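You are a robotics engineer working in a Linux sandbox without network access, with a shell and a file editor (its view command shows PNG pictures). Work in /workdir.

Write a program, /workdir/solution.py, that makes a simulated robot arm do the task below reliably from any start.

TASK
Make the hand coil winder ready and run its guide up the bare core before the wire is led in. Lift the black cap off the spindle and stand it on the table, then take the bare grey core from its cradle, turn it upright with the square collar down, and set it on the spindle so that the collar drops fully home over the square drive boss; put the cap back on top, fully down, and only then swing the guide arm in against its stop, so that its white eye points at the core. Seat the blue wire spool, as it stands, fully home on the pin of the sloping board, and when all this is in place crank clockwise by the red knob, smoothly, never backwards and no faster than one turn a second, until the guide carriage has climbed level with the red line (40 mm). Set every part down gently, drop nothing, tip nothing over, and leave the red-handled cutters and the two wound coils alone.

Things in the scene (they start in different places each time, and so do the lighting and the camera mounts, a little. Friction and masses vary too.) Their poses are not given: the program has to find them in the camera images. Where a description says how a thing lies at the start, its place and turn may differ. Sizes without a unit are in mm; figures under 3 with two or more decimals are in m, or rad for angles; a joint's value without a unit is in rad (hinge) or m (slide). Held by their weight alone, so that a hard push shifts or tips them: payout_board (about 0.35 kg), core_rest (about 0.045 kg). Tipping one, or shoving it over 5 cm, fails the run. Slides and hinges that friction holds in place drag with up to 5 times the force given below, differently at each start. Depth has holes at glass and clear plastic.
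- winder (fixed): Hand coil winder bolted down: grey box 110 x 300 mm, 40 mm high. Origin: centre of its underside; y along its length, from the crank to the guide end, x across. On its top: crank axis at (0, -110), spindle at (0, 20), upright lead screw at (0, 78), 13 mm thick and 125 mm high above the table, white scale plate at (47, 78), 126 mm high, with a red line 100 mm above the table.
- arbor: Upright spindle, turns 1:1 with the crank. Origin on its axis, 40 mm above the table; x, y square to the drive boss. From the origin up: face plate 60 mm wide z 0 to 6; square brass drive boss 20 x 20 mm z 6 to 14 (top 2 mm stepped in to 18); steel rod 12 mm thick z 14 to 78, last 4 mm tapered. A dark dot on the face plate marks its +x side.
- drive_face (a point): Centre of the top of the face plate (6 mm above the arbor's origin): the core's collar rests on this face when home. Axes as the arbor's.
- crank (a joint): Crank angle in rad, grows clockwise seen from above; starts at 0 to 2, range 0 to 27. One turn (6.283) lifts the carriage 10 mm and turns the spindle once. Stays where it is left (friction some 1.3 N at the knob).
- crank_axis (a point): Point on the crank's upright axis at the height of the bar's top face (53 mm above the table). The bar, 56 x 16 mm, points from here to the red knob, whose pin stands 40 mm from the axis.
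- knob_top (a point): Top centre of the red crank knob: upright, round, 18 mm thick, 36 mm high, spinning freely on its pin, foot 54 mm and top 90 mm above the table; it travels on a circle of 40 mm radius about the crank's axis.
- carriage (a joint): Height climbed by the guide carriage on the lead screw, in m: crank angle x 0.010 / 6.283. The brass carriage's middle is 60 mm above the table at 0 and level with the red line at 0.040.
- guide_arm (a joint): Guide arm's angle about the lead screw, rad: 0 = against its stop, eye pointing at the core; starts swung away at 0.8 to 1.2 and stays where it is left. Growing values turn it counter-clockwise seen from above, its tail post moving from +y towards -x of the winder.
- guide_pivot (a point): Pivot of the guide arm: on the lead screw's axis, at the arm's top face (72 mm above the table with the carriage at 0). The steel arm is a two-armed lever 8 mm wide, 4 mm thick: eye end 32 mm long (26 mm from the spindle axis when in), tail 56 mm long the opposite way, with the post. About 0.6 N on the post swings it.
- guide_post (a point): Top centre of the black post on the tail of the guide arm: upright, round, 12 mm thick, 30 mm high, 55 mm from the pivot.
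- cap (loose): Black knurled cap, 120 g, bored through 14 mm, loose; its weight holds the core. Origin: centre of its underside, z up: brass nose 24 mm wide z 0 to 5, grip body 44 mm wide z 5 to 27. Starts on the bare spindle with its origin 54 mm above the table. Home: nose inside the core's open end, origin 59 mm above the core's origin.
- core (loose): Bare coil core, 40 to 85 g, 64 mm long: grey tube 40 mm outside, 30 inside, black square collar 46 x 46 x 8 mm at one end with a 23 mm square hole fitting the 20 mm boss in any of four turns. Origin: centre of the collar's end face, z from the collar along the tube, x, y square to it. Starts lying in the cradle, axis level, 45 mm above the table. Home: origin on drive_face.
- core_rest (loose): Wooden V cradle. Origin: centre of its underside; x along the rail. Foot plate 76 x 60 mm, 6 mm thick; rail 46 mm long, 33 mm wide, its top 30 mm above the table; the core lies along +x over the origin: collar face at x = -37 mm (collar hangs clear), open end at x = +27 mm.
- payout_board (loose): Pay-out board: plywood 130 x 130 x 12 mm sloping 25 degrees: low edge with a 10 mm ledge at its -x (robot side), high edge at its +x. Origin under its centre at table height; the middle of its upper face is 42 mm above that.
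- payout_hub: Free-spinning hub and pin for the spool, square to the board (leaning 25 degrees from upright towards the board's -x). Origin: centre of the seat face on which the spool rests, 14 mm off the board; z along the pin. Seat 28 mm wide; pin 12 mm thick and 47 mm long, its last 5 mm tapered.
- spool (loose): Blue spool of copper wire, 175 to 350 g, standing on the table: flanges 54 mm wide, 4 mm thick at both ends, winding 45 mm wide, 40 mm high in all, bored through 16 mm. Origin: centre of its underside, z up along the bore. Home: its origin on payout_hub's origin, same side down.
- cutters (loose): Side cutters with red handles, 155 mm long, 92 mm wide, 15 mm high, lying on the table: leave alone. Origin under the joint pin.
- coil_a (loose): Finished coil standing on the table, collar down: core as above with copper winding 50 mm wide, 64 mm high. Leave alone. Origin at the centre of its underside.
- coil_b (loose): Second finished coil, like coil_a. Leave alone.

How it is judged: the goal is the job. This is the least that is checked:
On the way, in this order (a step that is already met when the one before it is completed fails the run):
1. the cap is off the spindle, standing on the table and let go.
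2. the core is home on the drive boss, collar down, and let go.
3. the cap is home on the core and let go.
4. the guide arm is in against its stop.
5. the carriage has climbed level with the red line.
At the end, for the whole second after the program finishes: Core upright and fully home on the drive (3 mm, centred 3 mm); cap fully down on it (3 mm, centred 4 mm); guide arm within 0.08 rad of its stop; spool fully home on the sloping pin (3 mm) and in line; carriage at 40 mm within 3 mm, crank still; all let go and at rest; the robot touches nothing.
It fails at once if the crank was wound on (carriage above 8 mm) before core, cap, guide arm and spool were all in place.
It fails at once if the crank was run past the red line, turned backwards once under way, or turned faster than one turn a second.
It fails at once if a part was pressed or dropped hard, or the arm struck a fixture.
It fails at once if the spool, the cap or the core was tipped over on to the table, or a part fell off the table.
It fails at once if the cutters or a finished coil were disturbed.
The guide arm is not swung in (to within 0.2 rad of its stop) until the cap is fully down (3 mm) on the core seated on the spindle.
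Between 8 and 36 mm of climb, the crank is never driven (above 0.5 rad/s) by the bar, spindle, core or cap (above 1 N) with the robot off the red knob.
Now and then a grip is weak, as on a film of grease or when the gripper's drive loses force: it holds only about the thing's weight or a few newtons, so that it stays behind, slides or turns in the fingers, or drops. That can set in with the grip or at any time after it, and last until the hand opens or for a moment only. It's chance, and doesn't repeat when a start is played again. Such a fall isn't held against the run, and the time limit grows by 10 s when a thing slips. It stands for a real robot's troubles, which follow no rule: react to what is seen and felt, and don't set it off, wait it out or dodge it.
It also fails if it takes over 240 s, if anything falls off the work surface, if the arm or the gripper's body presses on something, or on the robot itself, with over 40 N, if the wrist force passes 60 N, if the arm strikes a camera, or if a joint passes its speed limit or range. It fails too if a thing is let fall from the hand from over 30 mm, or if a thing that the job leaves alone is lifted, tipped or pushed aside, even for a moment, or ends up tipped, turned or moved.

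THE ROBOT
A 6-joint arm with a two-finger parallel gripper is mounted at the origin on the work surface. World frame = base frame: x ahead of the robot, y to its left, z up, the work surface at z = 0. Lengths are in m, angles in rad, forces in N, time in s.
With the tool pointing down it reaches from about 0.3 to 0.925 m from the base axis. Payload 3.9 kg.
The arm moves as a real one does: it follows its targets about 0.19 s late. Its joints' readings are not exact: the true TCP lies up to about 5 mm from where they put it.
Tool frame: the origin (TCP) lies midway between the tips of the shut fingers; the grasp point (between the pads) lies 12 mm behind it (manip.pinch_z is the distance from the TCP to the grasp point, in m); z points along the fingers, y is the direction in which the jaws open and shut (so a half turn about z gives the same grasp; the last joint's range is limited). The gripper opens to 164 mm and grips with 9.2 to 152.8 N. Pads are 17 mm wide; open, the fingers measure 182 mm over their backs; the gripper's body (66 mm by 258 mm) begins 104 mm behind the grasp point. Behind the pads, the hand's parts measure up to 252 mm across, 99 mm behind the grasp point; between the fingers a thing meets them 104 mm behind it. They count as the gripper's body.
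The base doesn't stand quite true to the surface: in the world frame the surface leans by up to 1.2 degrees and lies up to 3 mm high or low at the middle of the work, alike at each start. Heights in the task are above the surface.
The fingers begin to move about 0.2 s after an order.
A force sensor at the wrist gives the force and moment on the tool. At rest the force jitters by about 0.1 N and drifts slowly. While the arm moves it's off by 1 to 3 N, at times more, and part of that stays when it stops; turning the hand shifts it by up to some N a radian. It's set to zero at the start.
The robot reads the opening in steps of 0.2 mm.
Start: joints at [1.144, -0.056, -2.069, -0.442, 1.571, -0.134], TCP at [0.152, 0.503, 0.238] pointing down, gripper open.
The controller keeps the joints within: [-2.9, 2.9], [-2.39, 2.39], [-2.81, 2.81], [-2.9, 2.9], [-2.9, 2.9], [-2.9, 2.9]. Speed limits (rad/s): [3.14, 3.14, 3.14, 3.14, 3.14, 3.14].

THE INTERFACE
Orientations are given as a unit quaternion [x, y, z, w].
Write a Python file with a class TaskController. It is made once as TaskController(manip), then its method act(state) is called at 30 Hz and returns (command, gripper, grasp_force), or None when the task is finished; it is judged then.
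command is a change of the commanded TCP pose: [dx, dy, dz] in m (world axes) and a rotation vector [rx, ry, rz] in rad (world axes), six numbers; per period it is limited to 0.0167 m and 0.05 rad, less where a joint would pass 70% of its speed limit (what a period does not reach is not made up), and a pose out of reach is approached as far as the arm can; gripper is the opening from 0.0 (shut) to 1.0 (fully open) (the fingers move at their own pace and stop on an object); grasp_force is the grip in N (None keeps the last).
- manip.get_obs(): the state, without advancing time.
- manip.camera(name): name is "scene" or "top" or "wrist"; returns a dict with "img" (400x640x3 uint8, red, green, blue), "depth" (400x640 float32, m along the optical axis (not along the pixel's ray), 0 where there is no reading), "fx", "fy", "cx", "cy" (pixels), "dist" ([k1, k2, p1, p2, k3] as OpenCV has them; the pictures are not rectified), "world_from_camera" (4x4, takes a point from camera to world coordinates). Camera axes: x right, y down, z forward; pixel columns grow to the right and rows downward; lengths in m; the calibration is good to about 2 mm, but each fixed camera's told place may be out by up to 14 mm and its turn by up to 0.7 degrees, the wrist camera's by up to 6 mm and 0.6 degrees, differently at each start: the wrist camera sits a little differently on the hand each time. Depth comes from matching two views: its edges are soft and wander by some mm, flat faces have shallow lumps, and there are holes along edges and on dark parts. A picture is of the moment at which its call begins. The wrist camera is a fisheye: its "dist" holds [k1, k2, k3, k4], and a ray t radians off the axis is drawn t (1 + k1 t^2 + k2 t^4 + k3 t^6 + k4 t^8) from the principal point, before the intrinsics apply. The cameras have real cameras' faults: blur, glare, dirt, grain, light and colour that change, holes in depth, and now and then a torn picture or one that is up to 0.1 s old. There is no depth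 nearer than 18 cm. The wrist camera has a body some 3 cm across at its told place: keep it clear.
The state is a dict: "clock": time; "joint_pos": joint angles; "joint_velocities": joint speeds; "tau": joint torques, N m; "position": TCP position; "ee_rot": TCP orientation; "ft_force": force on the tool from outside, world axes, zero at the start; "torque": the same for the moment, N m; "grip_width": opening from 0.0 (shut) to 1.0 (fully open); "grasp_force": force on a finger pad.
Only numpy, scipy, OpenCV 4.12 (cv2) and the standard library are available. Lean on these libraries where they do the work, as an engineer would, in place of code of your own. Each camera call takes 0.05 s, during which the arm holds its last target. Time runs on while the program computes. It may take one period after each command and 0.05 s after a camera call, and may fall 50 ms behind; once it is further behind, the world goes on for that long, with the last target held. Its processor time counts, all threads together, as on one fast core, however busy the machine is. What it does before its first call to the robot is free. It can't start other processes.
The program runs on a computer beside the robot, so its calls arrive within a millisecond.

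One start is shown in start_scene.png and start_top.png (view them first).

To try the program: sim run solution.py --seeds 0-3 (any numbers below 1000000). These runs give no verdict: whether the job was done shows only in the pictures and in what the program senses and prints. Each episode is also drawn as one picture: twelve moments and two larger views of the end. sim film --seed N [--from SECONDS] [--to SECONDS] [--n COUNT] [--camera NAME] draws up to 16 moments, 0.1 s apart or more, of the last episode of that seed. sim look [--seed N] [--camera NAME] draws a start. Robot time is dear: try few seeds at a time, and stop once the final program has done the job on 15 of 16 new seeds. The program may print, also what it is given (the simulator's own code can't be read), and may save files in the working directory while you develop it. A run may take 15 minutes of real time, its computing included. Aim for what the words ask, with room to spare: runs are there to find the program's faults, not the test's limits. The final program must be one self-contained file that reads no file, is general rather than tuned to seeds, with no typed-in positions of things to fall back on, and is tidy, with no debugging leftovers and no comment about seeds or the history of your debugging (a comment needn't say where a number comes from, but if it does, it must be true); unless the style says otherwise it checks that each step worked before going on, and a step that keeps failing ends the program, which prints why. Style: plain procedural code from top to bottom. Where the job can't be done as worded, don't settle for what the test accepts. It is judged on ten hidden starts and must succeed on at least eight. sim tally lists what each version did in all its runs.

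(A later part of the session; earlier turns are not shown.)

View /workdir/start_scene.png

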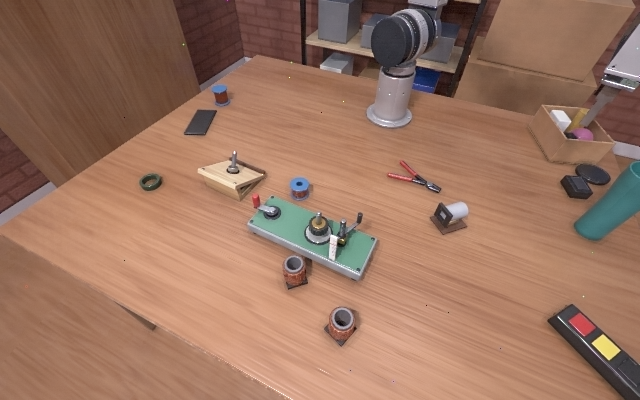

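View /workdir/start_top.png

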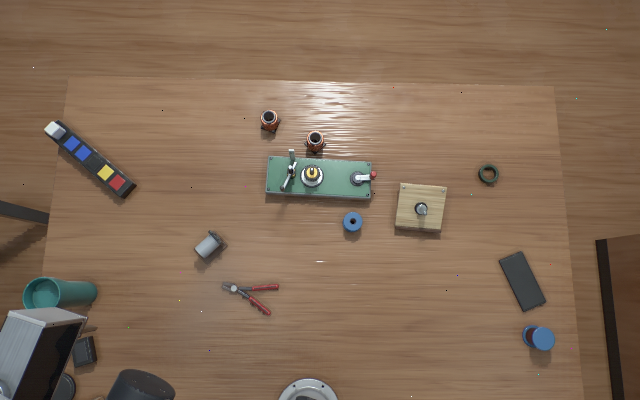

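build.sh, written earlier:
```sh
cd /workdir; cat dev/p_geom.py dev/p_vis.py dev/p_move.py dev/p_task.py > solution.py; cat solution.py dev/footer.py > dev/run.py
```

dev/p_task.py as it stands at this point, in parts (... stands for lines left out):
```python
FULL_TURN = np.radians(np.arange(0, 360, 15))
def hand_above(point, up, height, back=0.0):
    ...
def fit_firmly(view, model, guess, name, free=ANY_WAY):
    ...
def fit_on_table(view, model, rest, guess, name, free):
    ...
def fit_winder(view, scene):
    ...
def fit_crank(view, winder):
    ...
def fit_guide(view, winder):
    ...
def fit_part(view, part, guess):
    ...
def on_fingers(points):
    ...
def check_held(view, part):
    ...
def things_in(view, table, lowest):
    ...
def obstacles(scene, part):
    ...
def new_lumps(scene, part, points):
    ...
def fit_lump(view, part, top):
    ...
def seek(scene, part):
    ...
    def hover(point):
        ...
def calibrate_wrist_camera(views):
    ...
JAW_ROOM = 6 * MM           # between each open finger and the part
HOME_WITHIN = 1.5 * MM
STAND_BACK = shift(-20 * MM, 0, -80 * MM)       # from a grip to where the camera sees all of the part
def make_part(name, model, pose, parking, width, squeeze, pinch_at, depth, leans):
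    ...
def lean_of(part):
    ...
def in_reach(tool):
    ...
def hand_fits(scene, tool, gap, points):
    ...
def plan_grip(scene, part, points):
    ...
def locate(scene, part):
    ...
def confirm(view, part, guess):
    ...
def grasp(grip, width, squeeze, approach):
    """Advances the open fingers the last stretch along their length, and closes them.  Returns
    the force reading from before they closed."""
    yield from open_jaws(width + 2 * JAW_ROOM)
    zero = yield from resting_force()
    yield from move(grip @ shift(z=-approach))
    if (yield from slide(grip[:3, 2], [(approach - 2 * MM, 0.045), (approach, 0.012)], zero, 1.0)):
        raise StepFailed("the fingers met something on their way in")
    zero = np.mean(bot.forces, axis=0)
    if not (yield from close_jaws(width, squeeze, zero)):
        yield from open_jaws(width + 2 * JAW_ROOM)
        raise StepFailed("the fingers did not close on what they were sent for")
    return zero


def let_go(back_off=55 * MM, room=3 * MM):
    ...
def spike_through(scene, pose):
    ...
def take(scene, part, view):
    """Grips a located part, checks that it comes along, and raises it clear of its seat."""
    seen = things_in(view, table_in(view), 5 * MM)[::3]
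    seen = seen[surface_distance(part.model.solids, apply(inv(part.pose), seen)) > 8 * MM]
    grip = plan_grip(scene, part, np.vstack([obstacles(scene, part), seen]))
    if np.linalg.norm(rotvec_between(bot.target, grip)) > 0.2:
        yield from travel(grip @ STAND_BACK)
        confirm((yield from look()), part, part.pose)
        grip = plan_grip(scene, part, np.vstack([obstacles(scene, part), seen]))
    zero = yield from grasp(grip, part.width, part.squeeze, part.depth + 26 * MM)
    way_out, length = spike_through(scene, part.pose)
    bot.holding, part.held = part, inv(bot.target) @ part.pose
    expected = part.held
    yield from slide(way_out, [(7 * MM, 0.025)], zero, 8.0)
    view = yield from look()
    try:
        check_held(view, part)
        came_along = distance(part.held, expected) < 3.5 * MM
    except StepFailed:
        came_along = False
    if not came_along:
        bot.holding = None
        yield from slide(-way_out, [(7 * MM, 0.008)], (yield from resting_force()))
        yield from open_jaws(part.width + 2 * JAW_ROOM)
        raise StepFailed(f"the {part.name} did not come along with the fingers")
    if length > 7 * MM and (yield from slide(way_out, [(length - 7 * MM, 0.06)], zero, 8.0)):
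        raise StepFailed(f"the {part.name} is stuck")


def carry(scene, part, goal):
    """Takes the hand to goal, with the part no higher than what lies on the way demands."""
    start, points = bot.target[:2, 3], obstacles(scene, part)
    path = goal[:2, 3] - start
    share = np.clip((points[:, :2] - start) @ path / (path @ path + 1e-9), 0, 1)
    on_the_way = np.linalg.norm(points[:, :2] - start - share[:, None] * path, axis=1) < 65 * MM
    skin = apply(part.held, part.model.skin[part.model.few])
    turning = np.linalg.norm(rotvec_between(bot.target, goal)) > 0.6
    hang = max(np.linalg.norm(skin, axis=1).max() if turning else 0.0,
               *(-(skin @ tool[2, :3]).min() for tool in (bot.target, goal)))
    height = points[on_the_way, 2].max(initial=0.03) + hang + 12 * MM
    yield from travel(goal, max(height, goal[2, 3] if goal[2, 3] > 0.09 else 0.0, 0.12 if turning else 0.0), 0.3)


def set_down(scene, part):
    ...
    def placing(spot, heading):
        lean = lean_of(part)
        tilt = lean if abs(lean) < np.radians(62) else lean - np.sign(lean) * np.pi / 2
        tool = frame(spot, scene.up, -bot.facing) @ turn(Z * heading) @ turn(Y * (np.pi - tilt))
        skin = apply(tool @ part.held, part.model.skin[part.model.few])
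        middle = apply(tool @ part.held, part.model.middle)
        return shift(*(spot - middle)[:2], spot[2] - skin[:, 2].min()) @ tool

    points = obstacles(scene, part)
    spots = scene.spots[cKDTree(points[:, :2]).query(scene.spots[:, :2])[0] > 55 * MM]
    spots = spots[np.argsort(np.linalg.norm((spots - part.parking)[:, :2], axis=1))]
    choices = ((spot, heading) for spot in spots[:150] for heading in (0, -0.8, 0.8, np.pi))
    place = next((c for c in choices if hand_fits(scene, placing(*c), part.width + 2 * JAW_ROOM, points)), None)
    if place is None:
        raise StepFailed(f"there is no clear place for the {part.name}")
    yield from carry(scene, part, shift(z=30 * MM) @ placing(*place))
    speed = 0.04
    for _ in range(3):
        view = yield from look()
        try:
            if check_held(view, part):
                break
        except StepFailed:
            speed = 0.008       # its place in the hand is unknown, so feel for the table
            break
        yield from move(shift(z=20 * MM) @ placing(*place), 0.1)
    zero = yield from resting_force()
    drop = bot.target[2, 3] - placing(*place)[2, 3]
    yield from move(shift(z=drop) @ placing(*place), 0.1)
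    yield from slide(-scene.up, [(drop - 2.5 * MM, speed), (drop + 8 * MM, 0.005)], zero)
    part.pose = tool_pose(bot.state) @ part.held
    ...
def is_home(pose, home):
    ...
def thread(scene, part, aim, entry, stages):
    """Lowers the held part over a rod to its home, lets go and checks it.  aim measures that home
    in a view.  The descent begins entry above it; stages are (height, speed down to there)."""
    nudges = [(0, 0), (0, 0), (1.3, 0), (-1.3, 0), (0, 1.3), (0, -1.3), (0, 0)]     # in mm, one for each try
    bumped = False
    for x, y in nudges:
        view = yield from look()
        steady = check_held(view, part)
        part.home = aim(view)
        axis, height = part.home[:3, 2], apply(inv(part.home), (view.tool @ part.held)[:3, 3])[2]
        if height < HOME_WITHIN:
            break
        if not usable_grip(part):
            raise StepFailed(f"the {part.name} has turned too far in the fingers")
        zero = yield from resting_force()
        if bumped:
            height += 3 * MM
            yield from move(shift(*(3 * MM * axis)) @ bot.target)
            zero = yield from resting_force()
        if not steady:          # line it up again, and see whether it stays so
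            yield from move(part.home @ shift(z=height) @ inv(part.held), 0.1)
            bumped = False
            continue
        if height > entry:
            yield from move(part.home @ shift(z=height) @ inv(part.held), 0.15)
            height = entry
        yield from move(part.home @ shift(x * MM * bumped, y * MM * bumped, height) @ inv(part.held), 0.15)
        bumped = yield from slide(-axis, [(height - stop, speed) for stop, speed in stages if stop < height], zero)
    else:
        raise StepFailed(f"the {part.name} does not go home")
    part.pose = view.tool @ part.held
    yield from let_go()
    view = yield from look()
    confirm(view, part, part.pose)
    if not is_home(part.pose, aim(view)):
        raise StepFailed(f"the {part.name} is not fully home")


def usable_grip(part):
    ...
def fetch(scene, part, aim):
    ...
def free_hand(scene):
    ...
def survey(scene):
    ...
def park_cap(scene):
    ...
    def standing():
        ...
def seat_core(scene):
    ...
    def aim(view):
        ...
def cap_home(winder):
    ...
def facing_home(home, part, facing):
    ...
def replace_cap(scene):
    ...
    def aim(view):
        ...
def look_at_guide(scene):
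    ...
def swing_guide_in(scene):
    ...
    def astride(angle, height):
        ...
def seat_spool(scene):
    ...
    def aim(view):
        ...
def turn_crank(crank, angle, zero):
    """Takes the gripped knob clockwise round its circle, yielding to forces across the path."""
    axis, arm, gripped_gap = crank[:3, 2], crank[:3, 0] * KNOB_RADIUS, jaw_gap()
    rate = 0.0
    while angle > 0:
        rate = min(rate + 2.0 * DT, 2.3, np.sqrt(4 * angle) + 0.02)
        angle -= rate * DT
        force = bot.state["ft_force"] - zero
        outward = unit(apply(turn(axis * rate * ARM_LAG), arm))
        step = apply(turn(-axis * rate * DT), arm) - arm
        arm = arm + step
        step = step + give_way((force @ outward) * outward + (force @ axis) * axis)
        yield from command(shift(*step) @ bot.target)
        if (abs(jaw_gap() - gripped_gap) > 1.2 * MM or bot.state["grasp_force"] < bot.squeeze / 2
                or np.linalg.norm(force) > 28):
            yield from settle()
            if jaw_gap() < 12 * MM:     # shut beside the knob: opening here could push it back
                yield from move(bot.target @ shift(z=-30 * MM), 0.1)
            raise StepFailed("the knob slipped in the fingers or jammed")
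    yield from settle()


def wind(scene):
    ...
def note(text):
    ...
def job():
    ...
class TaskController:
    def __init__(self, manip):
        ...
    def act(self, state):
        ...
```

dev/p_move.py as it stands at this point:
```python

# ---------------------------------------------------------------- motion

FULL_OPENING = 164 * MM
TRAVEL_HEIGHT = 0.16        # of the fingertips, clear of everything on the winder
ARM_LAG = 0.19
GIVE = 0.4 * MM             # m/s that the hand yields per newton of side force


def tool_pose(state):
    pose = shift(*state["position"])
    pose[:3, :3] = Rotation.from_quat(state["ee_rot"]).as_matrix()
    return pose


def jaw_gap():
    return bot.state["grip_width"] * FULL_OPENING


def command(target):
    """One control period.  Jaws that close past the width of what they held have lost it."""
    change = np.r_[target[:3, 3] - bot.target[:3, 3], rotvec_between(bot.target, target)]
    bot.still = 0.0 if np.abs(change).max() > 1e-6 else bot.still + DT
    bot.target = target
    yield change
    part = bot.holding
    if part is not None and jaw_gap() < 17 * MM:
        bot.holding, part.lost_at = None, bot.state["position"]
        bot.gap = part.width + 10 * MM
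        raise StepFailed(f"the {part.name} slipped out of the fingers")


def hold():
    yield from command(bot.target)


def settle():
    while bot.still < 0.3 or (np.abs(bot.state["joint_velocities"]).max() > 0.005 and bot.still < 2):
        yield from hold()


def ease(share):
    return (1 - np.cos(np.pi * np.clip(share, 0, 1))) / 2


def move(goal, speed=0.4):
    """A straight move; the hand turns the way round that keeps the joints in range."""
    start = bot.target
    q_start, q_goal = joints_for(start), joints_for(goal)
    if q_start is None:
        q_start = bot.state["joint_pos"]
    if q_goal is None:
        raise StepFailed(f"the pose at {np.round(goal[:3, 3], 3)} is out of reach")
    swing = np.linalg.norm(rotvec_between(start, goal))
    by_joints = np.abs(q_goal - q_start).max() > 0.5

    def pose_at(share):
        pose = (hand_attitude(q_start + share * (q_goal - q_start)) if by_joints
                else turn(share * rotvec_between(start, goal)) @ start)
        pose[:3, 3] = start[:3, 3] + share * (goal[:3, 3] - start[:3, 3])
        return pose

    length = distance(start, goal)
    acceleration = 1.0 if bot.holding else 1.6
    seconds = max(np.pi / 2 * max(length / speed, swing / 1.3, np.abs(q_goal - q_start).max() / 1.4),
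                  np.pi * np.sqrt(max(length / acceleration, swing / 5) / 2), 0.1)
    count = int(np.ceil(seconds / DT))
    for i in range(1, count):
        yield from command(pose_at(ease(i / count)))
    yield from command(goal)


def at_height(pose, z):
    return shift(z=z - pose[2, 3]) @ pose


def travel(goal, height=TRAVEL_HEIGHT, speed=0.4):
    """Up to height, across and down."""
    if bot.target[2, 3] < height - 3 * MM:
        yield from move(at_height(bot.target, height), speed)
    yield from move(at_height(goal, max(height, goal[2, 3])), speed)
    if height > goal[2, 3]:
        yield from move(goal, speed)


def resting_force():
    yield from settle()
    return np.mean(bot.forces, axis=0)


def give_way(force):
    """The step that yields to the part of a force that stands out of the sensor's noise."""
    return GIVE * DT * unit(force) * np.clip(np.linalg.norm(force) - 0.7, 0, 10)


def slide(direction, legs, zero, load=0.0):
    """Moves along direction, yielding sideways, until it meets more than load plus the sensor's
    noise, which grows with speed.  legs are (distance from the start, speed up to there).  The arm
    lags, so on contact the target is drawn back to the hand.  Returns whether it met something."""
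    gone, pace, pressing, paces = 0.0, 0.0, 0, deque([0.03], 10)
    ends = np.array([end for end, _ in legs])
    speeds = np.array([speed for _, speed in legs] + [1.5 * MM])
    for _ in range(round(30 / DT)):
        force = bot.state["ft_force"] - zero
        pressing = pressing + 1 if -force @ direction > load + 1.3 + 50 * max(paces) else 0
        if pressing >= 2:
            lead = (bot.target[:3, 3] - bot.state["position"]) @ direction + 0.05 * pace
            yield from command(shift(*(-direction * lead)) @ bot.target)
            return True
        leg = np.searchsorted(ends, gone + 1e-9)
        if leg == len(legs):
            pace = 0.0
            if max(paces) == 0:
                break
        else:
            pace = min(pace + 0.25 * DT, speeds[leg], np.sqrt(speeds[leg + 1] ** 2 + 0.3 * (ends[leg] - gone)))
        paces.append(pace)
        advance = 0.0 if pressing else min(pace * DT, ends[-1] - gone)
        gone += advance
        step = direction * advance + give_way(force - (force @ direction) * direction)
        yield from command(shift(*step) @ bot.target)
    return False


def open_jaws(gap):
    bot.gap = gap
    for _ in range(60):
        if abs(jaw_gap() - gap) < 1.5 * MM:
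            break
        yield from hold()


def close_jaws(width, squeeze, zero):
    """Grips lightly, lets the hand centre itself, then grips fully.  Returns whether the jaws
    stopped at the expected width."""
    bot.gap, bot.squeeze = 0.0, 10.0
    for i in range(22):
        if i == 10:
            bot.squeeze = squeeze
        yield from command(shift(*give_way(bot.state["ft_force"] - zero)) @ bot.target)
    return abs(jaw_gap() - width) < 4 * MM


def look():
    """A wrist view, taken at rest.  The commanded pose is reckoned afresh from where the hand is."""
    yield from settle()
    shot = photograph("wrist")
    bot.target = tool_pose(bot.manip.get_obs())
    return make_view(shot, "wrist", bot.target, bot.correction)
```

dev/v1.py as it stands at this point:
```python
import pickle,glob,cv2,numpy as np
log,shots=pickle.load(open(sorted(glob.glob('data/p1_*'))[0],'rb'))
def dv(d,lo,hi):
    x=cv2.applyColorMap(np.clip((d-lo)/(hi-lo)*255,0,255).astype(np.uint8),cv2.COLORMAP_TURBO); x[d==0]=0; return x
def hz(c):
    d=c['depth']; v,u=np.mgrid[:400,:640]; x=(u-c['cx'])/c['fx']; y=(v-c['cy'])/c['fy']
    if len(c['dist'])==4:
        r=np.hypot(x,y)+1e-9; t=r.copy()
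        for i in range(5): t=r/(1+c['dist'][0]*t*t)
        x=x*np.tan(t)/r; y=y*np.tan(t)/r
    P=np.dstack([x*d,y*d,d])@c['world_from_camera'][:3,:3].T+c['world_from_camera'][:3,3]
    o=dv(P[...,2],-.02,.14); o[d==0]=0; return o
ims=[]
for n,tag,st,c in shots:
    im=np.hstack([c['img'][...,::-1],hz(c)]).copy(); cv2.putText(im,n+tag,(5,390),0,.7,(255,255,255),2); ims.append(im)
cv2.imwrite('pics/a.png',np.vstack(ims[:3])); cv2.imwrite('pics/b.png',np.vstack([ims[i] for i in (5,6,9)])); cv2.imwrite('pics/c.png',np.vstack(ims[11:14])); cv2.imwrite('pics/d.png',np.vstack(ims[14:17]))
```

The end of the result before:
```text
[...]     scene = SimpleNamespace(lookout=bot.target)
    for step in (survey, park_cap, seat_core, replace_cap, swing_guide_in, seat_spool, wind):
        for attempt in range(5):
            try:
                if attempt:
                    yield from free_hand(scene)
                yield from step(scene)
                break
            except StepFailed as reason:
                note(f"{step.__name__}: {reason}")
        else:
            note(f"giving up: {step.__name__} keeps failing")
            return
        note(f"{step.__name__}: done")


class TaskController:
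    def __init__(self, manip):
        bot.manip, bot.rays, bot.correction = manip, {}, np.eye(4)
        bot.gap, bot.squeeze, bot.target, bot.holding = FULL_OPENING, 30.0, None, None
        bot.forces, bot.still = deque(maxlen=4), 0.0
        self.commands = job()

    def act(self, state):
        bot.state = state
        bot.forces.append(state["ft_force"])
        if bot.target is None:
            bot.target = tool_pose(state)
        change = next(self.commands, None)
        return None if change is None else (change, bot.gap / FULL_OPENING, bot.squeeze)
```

```bash
cd /workdir; python3 - <<'EOF'
exec(open('dev/sub.py').read())
f='dev/p_task.py'
sub(f,("max(height, goal[2, 3] if goal[2, 3] > 0.09 else 0.0, 0.12 if turning else 0.0), 0.3)","max(height, 0.12 if turning else 0.0), 0.3)"),
('''        axis, height = part.home[:3, 2], apply(inv(part.home), (view.tool @ part.held)[:3, 3])[2]
        if height < HOME_WITHIN:
            break
''','''        axis, place = part.home[:3, 2], apply(inv(part.home), (view.tool @ part.held)[:3, 3])
        height, beside = place[2], np.hypot(place[0], place[1]) > 8 * MM
        if height < HOME_WITHIN and not beside:
            break
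'''),
('''        zero = yield from resting_force()
        if bumped:
            height += 3 * MM
            yield from move(shift(*(3 * MM * axis)) @ bot.target)
            zero = yield from resting_force()
''','''        rise = max(3 * MM if bumped else 0.0, entry - height if beside else 0.0)
        if rise > 0:
            height += rise
            yield from move(shift(*(rise * axis)) @ bot.target, 0.1)
        zero = yield from resting_force()
'''),
("        came_along = distance(part.held, expected) < 3.5 * MM\n","        came_along = distance(part.held, expected) < 3.5 * MM and grip_is_firm()\n"),
('''        if (abs(jaw_gap() - gripped_gap) > 1.2 * MM or bot.state["grasp_force"] < bot.squeeze / 2
                or np.linalg.norm(force) > 28):''','''        if abs(jaw_gap() - gripped_gap) > 1.2 * MM or not grip_is_firm() or np.linalg.norm(force) > 28:'''),
("did not come along with the fingers","is not firmly held"))
sub('dev/p_move.py',("def command(target):",'''def grip_is_firm():
    return bot.state["grasp_force"] > bot.squeeze / 2


def command(target):'''))
EOF
sh dev/build.sh; time sim run dev/run.py --seeds 5-7
```

```text
seed 5: ran (101.49 s, 4.34 s of it while the program computed)
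  peaks (forces smoothed over 0.04 s; joint_speed as a share of its limit): {'wrist_N': 13.19, 'joint_speed': 0.45}
  printed:
       7.8 s  survey: done
      20.4 s  park_cap: done
      37.4 s  seat_core: done
      51.0 s  replace_cap: done
      60.6 s  guide arm at 0.009 rad
      60.6 s  swing_guide_in: done
      77.2 s  seat_spool: done
      99.9 s  carriage at 39.9 mm
      99.9 s  wind: done
    saved /workdir/data/r_1799222493_350721
seed 6: ran (103.27 s, 4.55 s of it while the program computed)
  peaks (forces smoothed over 0.04 s; joint_speed as a share of its limit): {'wrist_N': 13.06, 'joint_speed': 0.45}
  printed:
       7.7 s  survey: done
      20.5 s  park_cap: done
      38.0 s  seat_core: done
      51.7 s  replace_cap: done
      61.5 s  guide arm at 0.001 rad
      61.5 s  swing_guide_in: done
      78.8 s  seat_spool: done
     101.6 s  carriage at 39.7 mm
     101.6 s  wind: done
    saved /workdir/data/r_1799222498_338961
seed 7: ran (130.6 s, 3.97 s of it while the program computed)
  peaks (forces smoothed over 0.04 s; joint_speed as a share of its limit): {'wrist_N': 7.03, 'joint_speed': 0.44}
  printed:
       8.2 s  survey: done
      20.9 s  park_cap: done
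      36.3 s  seat_core: the winder is not where it should be
      59.4 s  seat_core: the winder is not where it should be
      82.5 s  seat_core: the winder is not where it should be
     105.8 s  seat_core: the winder is not where it should be
     129.0 s  seat_core: the winder is not where it should be
     129.0 s  giving up: seat_core keeps failing
    saved /workdir/data/r_1799222497_325555
seed 5 drawn, picture: /workdir/pics/film_9_5.png
seed 6 drawn, picture: /workdir/pics/film_9_6.png
seed 7 drawn, picture: /workdir/pics/film_9_7.png
3 run

real	9m14.842s
user	0m0.140s
sys	0m0.044s
```

```bash
cd /workdir; python3 - <<'EOF'
exec(open('dev/rev.py').read())
L=load('data/r_1799222497_325555'); fits(L,t0=20,t1=60,size=300,n=6); plot(L,t1=60)
L=load('data/r_1799222493_350721'); fits(L,'pics/b.png',t0=60,t1=78,size=300,n=6); plot(L,'pics/g.png'); w=np.array(L['wall']); print(w[-1,1]-w[0,1])
EOF
```

View /workdir/pics/a.png

View /workdir/pics/b.png

View /workdir/pics/g.png

View /workdir/pics/film_9_5.png

```text
 20.9  7 CAP     [510.67  29.33   4.06] z [-0.32  0.48] yaw -47.5 tool [ 0.13 -1.2  60.21] [0.52 0.07] [0.84 0.02]
 23.6  8 CORE    [496.08 196.42  46.55] z [-17.92  54.42] yaw 76.2 tool [46.4   1.22 97.54] [-39.85  -0.18] [0.57 0.01]
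 27.2  9 CORE    [496.21 195.81  51.26] z [-18.42  54.25] yaw 30.7 tool [28.83 -0.34 19.24] [-40.15   0.53] [0.45 0.01]
 31.2 10 CORE    [658.75  -0.38 139.8 ] z [-0.14  0.48] yaw 43.0 tool [29.03 -0.3  19.1 ] [-40.24   0.39] [0.42 0.01]
 31.2 10 WINDER  [656.83 -23.18   4.2 ] z [-0.24  0.56] yaw -4.8 tool [136.66 -14.41 103.52] [-40.23   0.52] [0.46 0.  ]
 36.3 11 CORE    [658.17  -2.76  49.2 ] z [0.1  0.77] yaw 42.8 tool [29.22 -0.15 19.01] [-40.53   0.31] [0.47 0.  ]
 36.3 11 WINDER  [654.5  -26.51   7.42] z [-0.23  0.58] yaw -4.8 tool [ 72.62 -13.66  35.05] [-40.27   0.41] [0.02 0.35]
 42.6 12 CORE    [495.49 104.69  34.56] z [-0.62  0.09] yaw 81.3 tool [29.02 -0.28 19.07] [-40.2    0.25] [0.44 0.  ]
 46.1 13 CORE    [495.43 104.26   1.7 ] z [-0.22  0.59] yaw 81.6 tool [29.41 -0.66 73.78] [-40.3   -0.03] [0.55 0.  ]
 47.9 14 CORE    [495.51 104.07   2.01] z [-0.23  0.61] yaw 81.7 tool [49.68  0.32 97.85] [-40.52  -0.03] [0.55 0.  ]
 51.4 15 CORE    [495.32 104.81   8.53] z [-0.38  0.79] yaw 81.2 tool [29.41 -0.14 18.09] [-40.64   0.2 ] [0.46 0.  ]
 54.3 16 CORE    [659.18  -0.45 140.05] z [-0.49  0.46] yaw 43.0 tool [29.13 -0.23 18.02] [-40.55   0.29] [0.39 0.  ]
 54.3 16 WINDER  [656.8  -23.1    4.08] z [-0.23  0.56] yaw -4.8 tool [138.24 -13.09 101.3 ] [-40.72   0.17] [0.48 0.  ]
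 59.4 17 CORE    [658.13  -2.65  49.17] z [0.07 0.56] yaw 43.1 tool [29.38 -0.11 17.97] [-40.72   0.1 ] [0.44 0.  ]
 59.4 17 WINDER  [654.47 -26.69   7.4 ] z [-0.23  0.57] yaw -4.8 tool [ 73.05 -13.79  33.54] [-40.58   0.33] [0.02 0.35]
 60.6 19 WINDER  [636.67  22.68   3.78] z [-0.31  0.39] yaw -3.9 tool [103.22  -0.02 182.18] [0.06 0.02] [0.46 0.  ]
 60.6 19 CAP     [637.35  43.84 108.82] z [-0.31  0.39] yaw -93.7 tool [82.84  0.15 76.98] [0.06 0.02] [0.78 0.03]
 60.6 19 GUIDE   [641.44 100.87  77.75] z [-0.31  0.39] yaw -3.4 tool [ 25.43   0.08 107.62] [0.06 0.02] [0.49 0.01]
 63.1 20 SPOOL   [ 494.65 -124.83    4.02] z [-0.17  0.65] yaw -36.6 tool [35.07 -0.07 94.14] [-19.77  -0.17] [0.67 0.01]
 66.8 21 SPOOL   [ 494.69 -124.89   10.56] z [-0.1   1.02] yaw -38.5 tool [13.19 -0.3  13.72] [-19.97  -0.02] [0.52 0.  ]
 70.4 22 BOARD   [ 429.39 -262.18   60.72] z [-24.02   4.58] yaw -8.9 tool [82.65  3.16 74.42] [-19.73   2.1 ] [0.84 0.01]
 70.4 23 SPOOL   [ 358.01 -239.16  114.98] z [-22.44   6.47] yaw 42.9 tool [12.87 -0.28 13.66] [-18.66  -0.14] [0.5  0.02]
 70.4 23 BOARD   [ 429.42 -262.21   60.7 ] z [-24.03   4.5 ] yaw -8.9 tool [82.74  3.19 74.34] [-19.72   2.18] [0.85 0.  ]
 75.7 24 SPOOL   [ 429.3  -262.11   59.93] z [-23.67   4.33] yaw 47.2 tool [12.5  -0.45 13.88] [-18.29  -0.02] [0.5  0.01]
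 75.7 24 BOARD   [ 429.93 -261.77   60.09] z [-24.02   4.47] yaw -9.1 tool [13.08 -0.88 13.78] [-18.67  -0.1 ] [0.45 0.  ]
 77.2 25 SPOOL   [ 427.31 -261.81   59.24] z [-24.1    4.48] yaw 31.7 tool [10.65 -0.23 69.27] [-18.75  -0.12] [0.68 0.01]
 77.2 25 BOARD   [ 429.73 -261.91   60.49] z [-24.08   4.54] yaw -9.1 tool [13.18 -0.51 68.29] [-18.75  -0.18] [0.49 0.  ]
401.69989490509033
```

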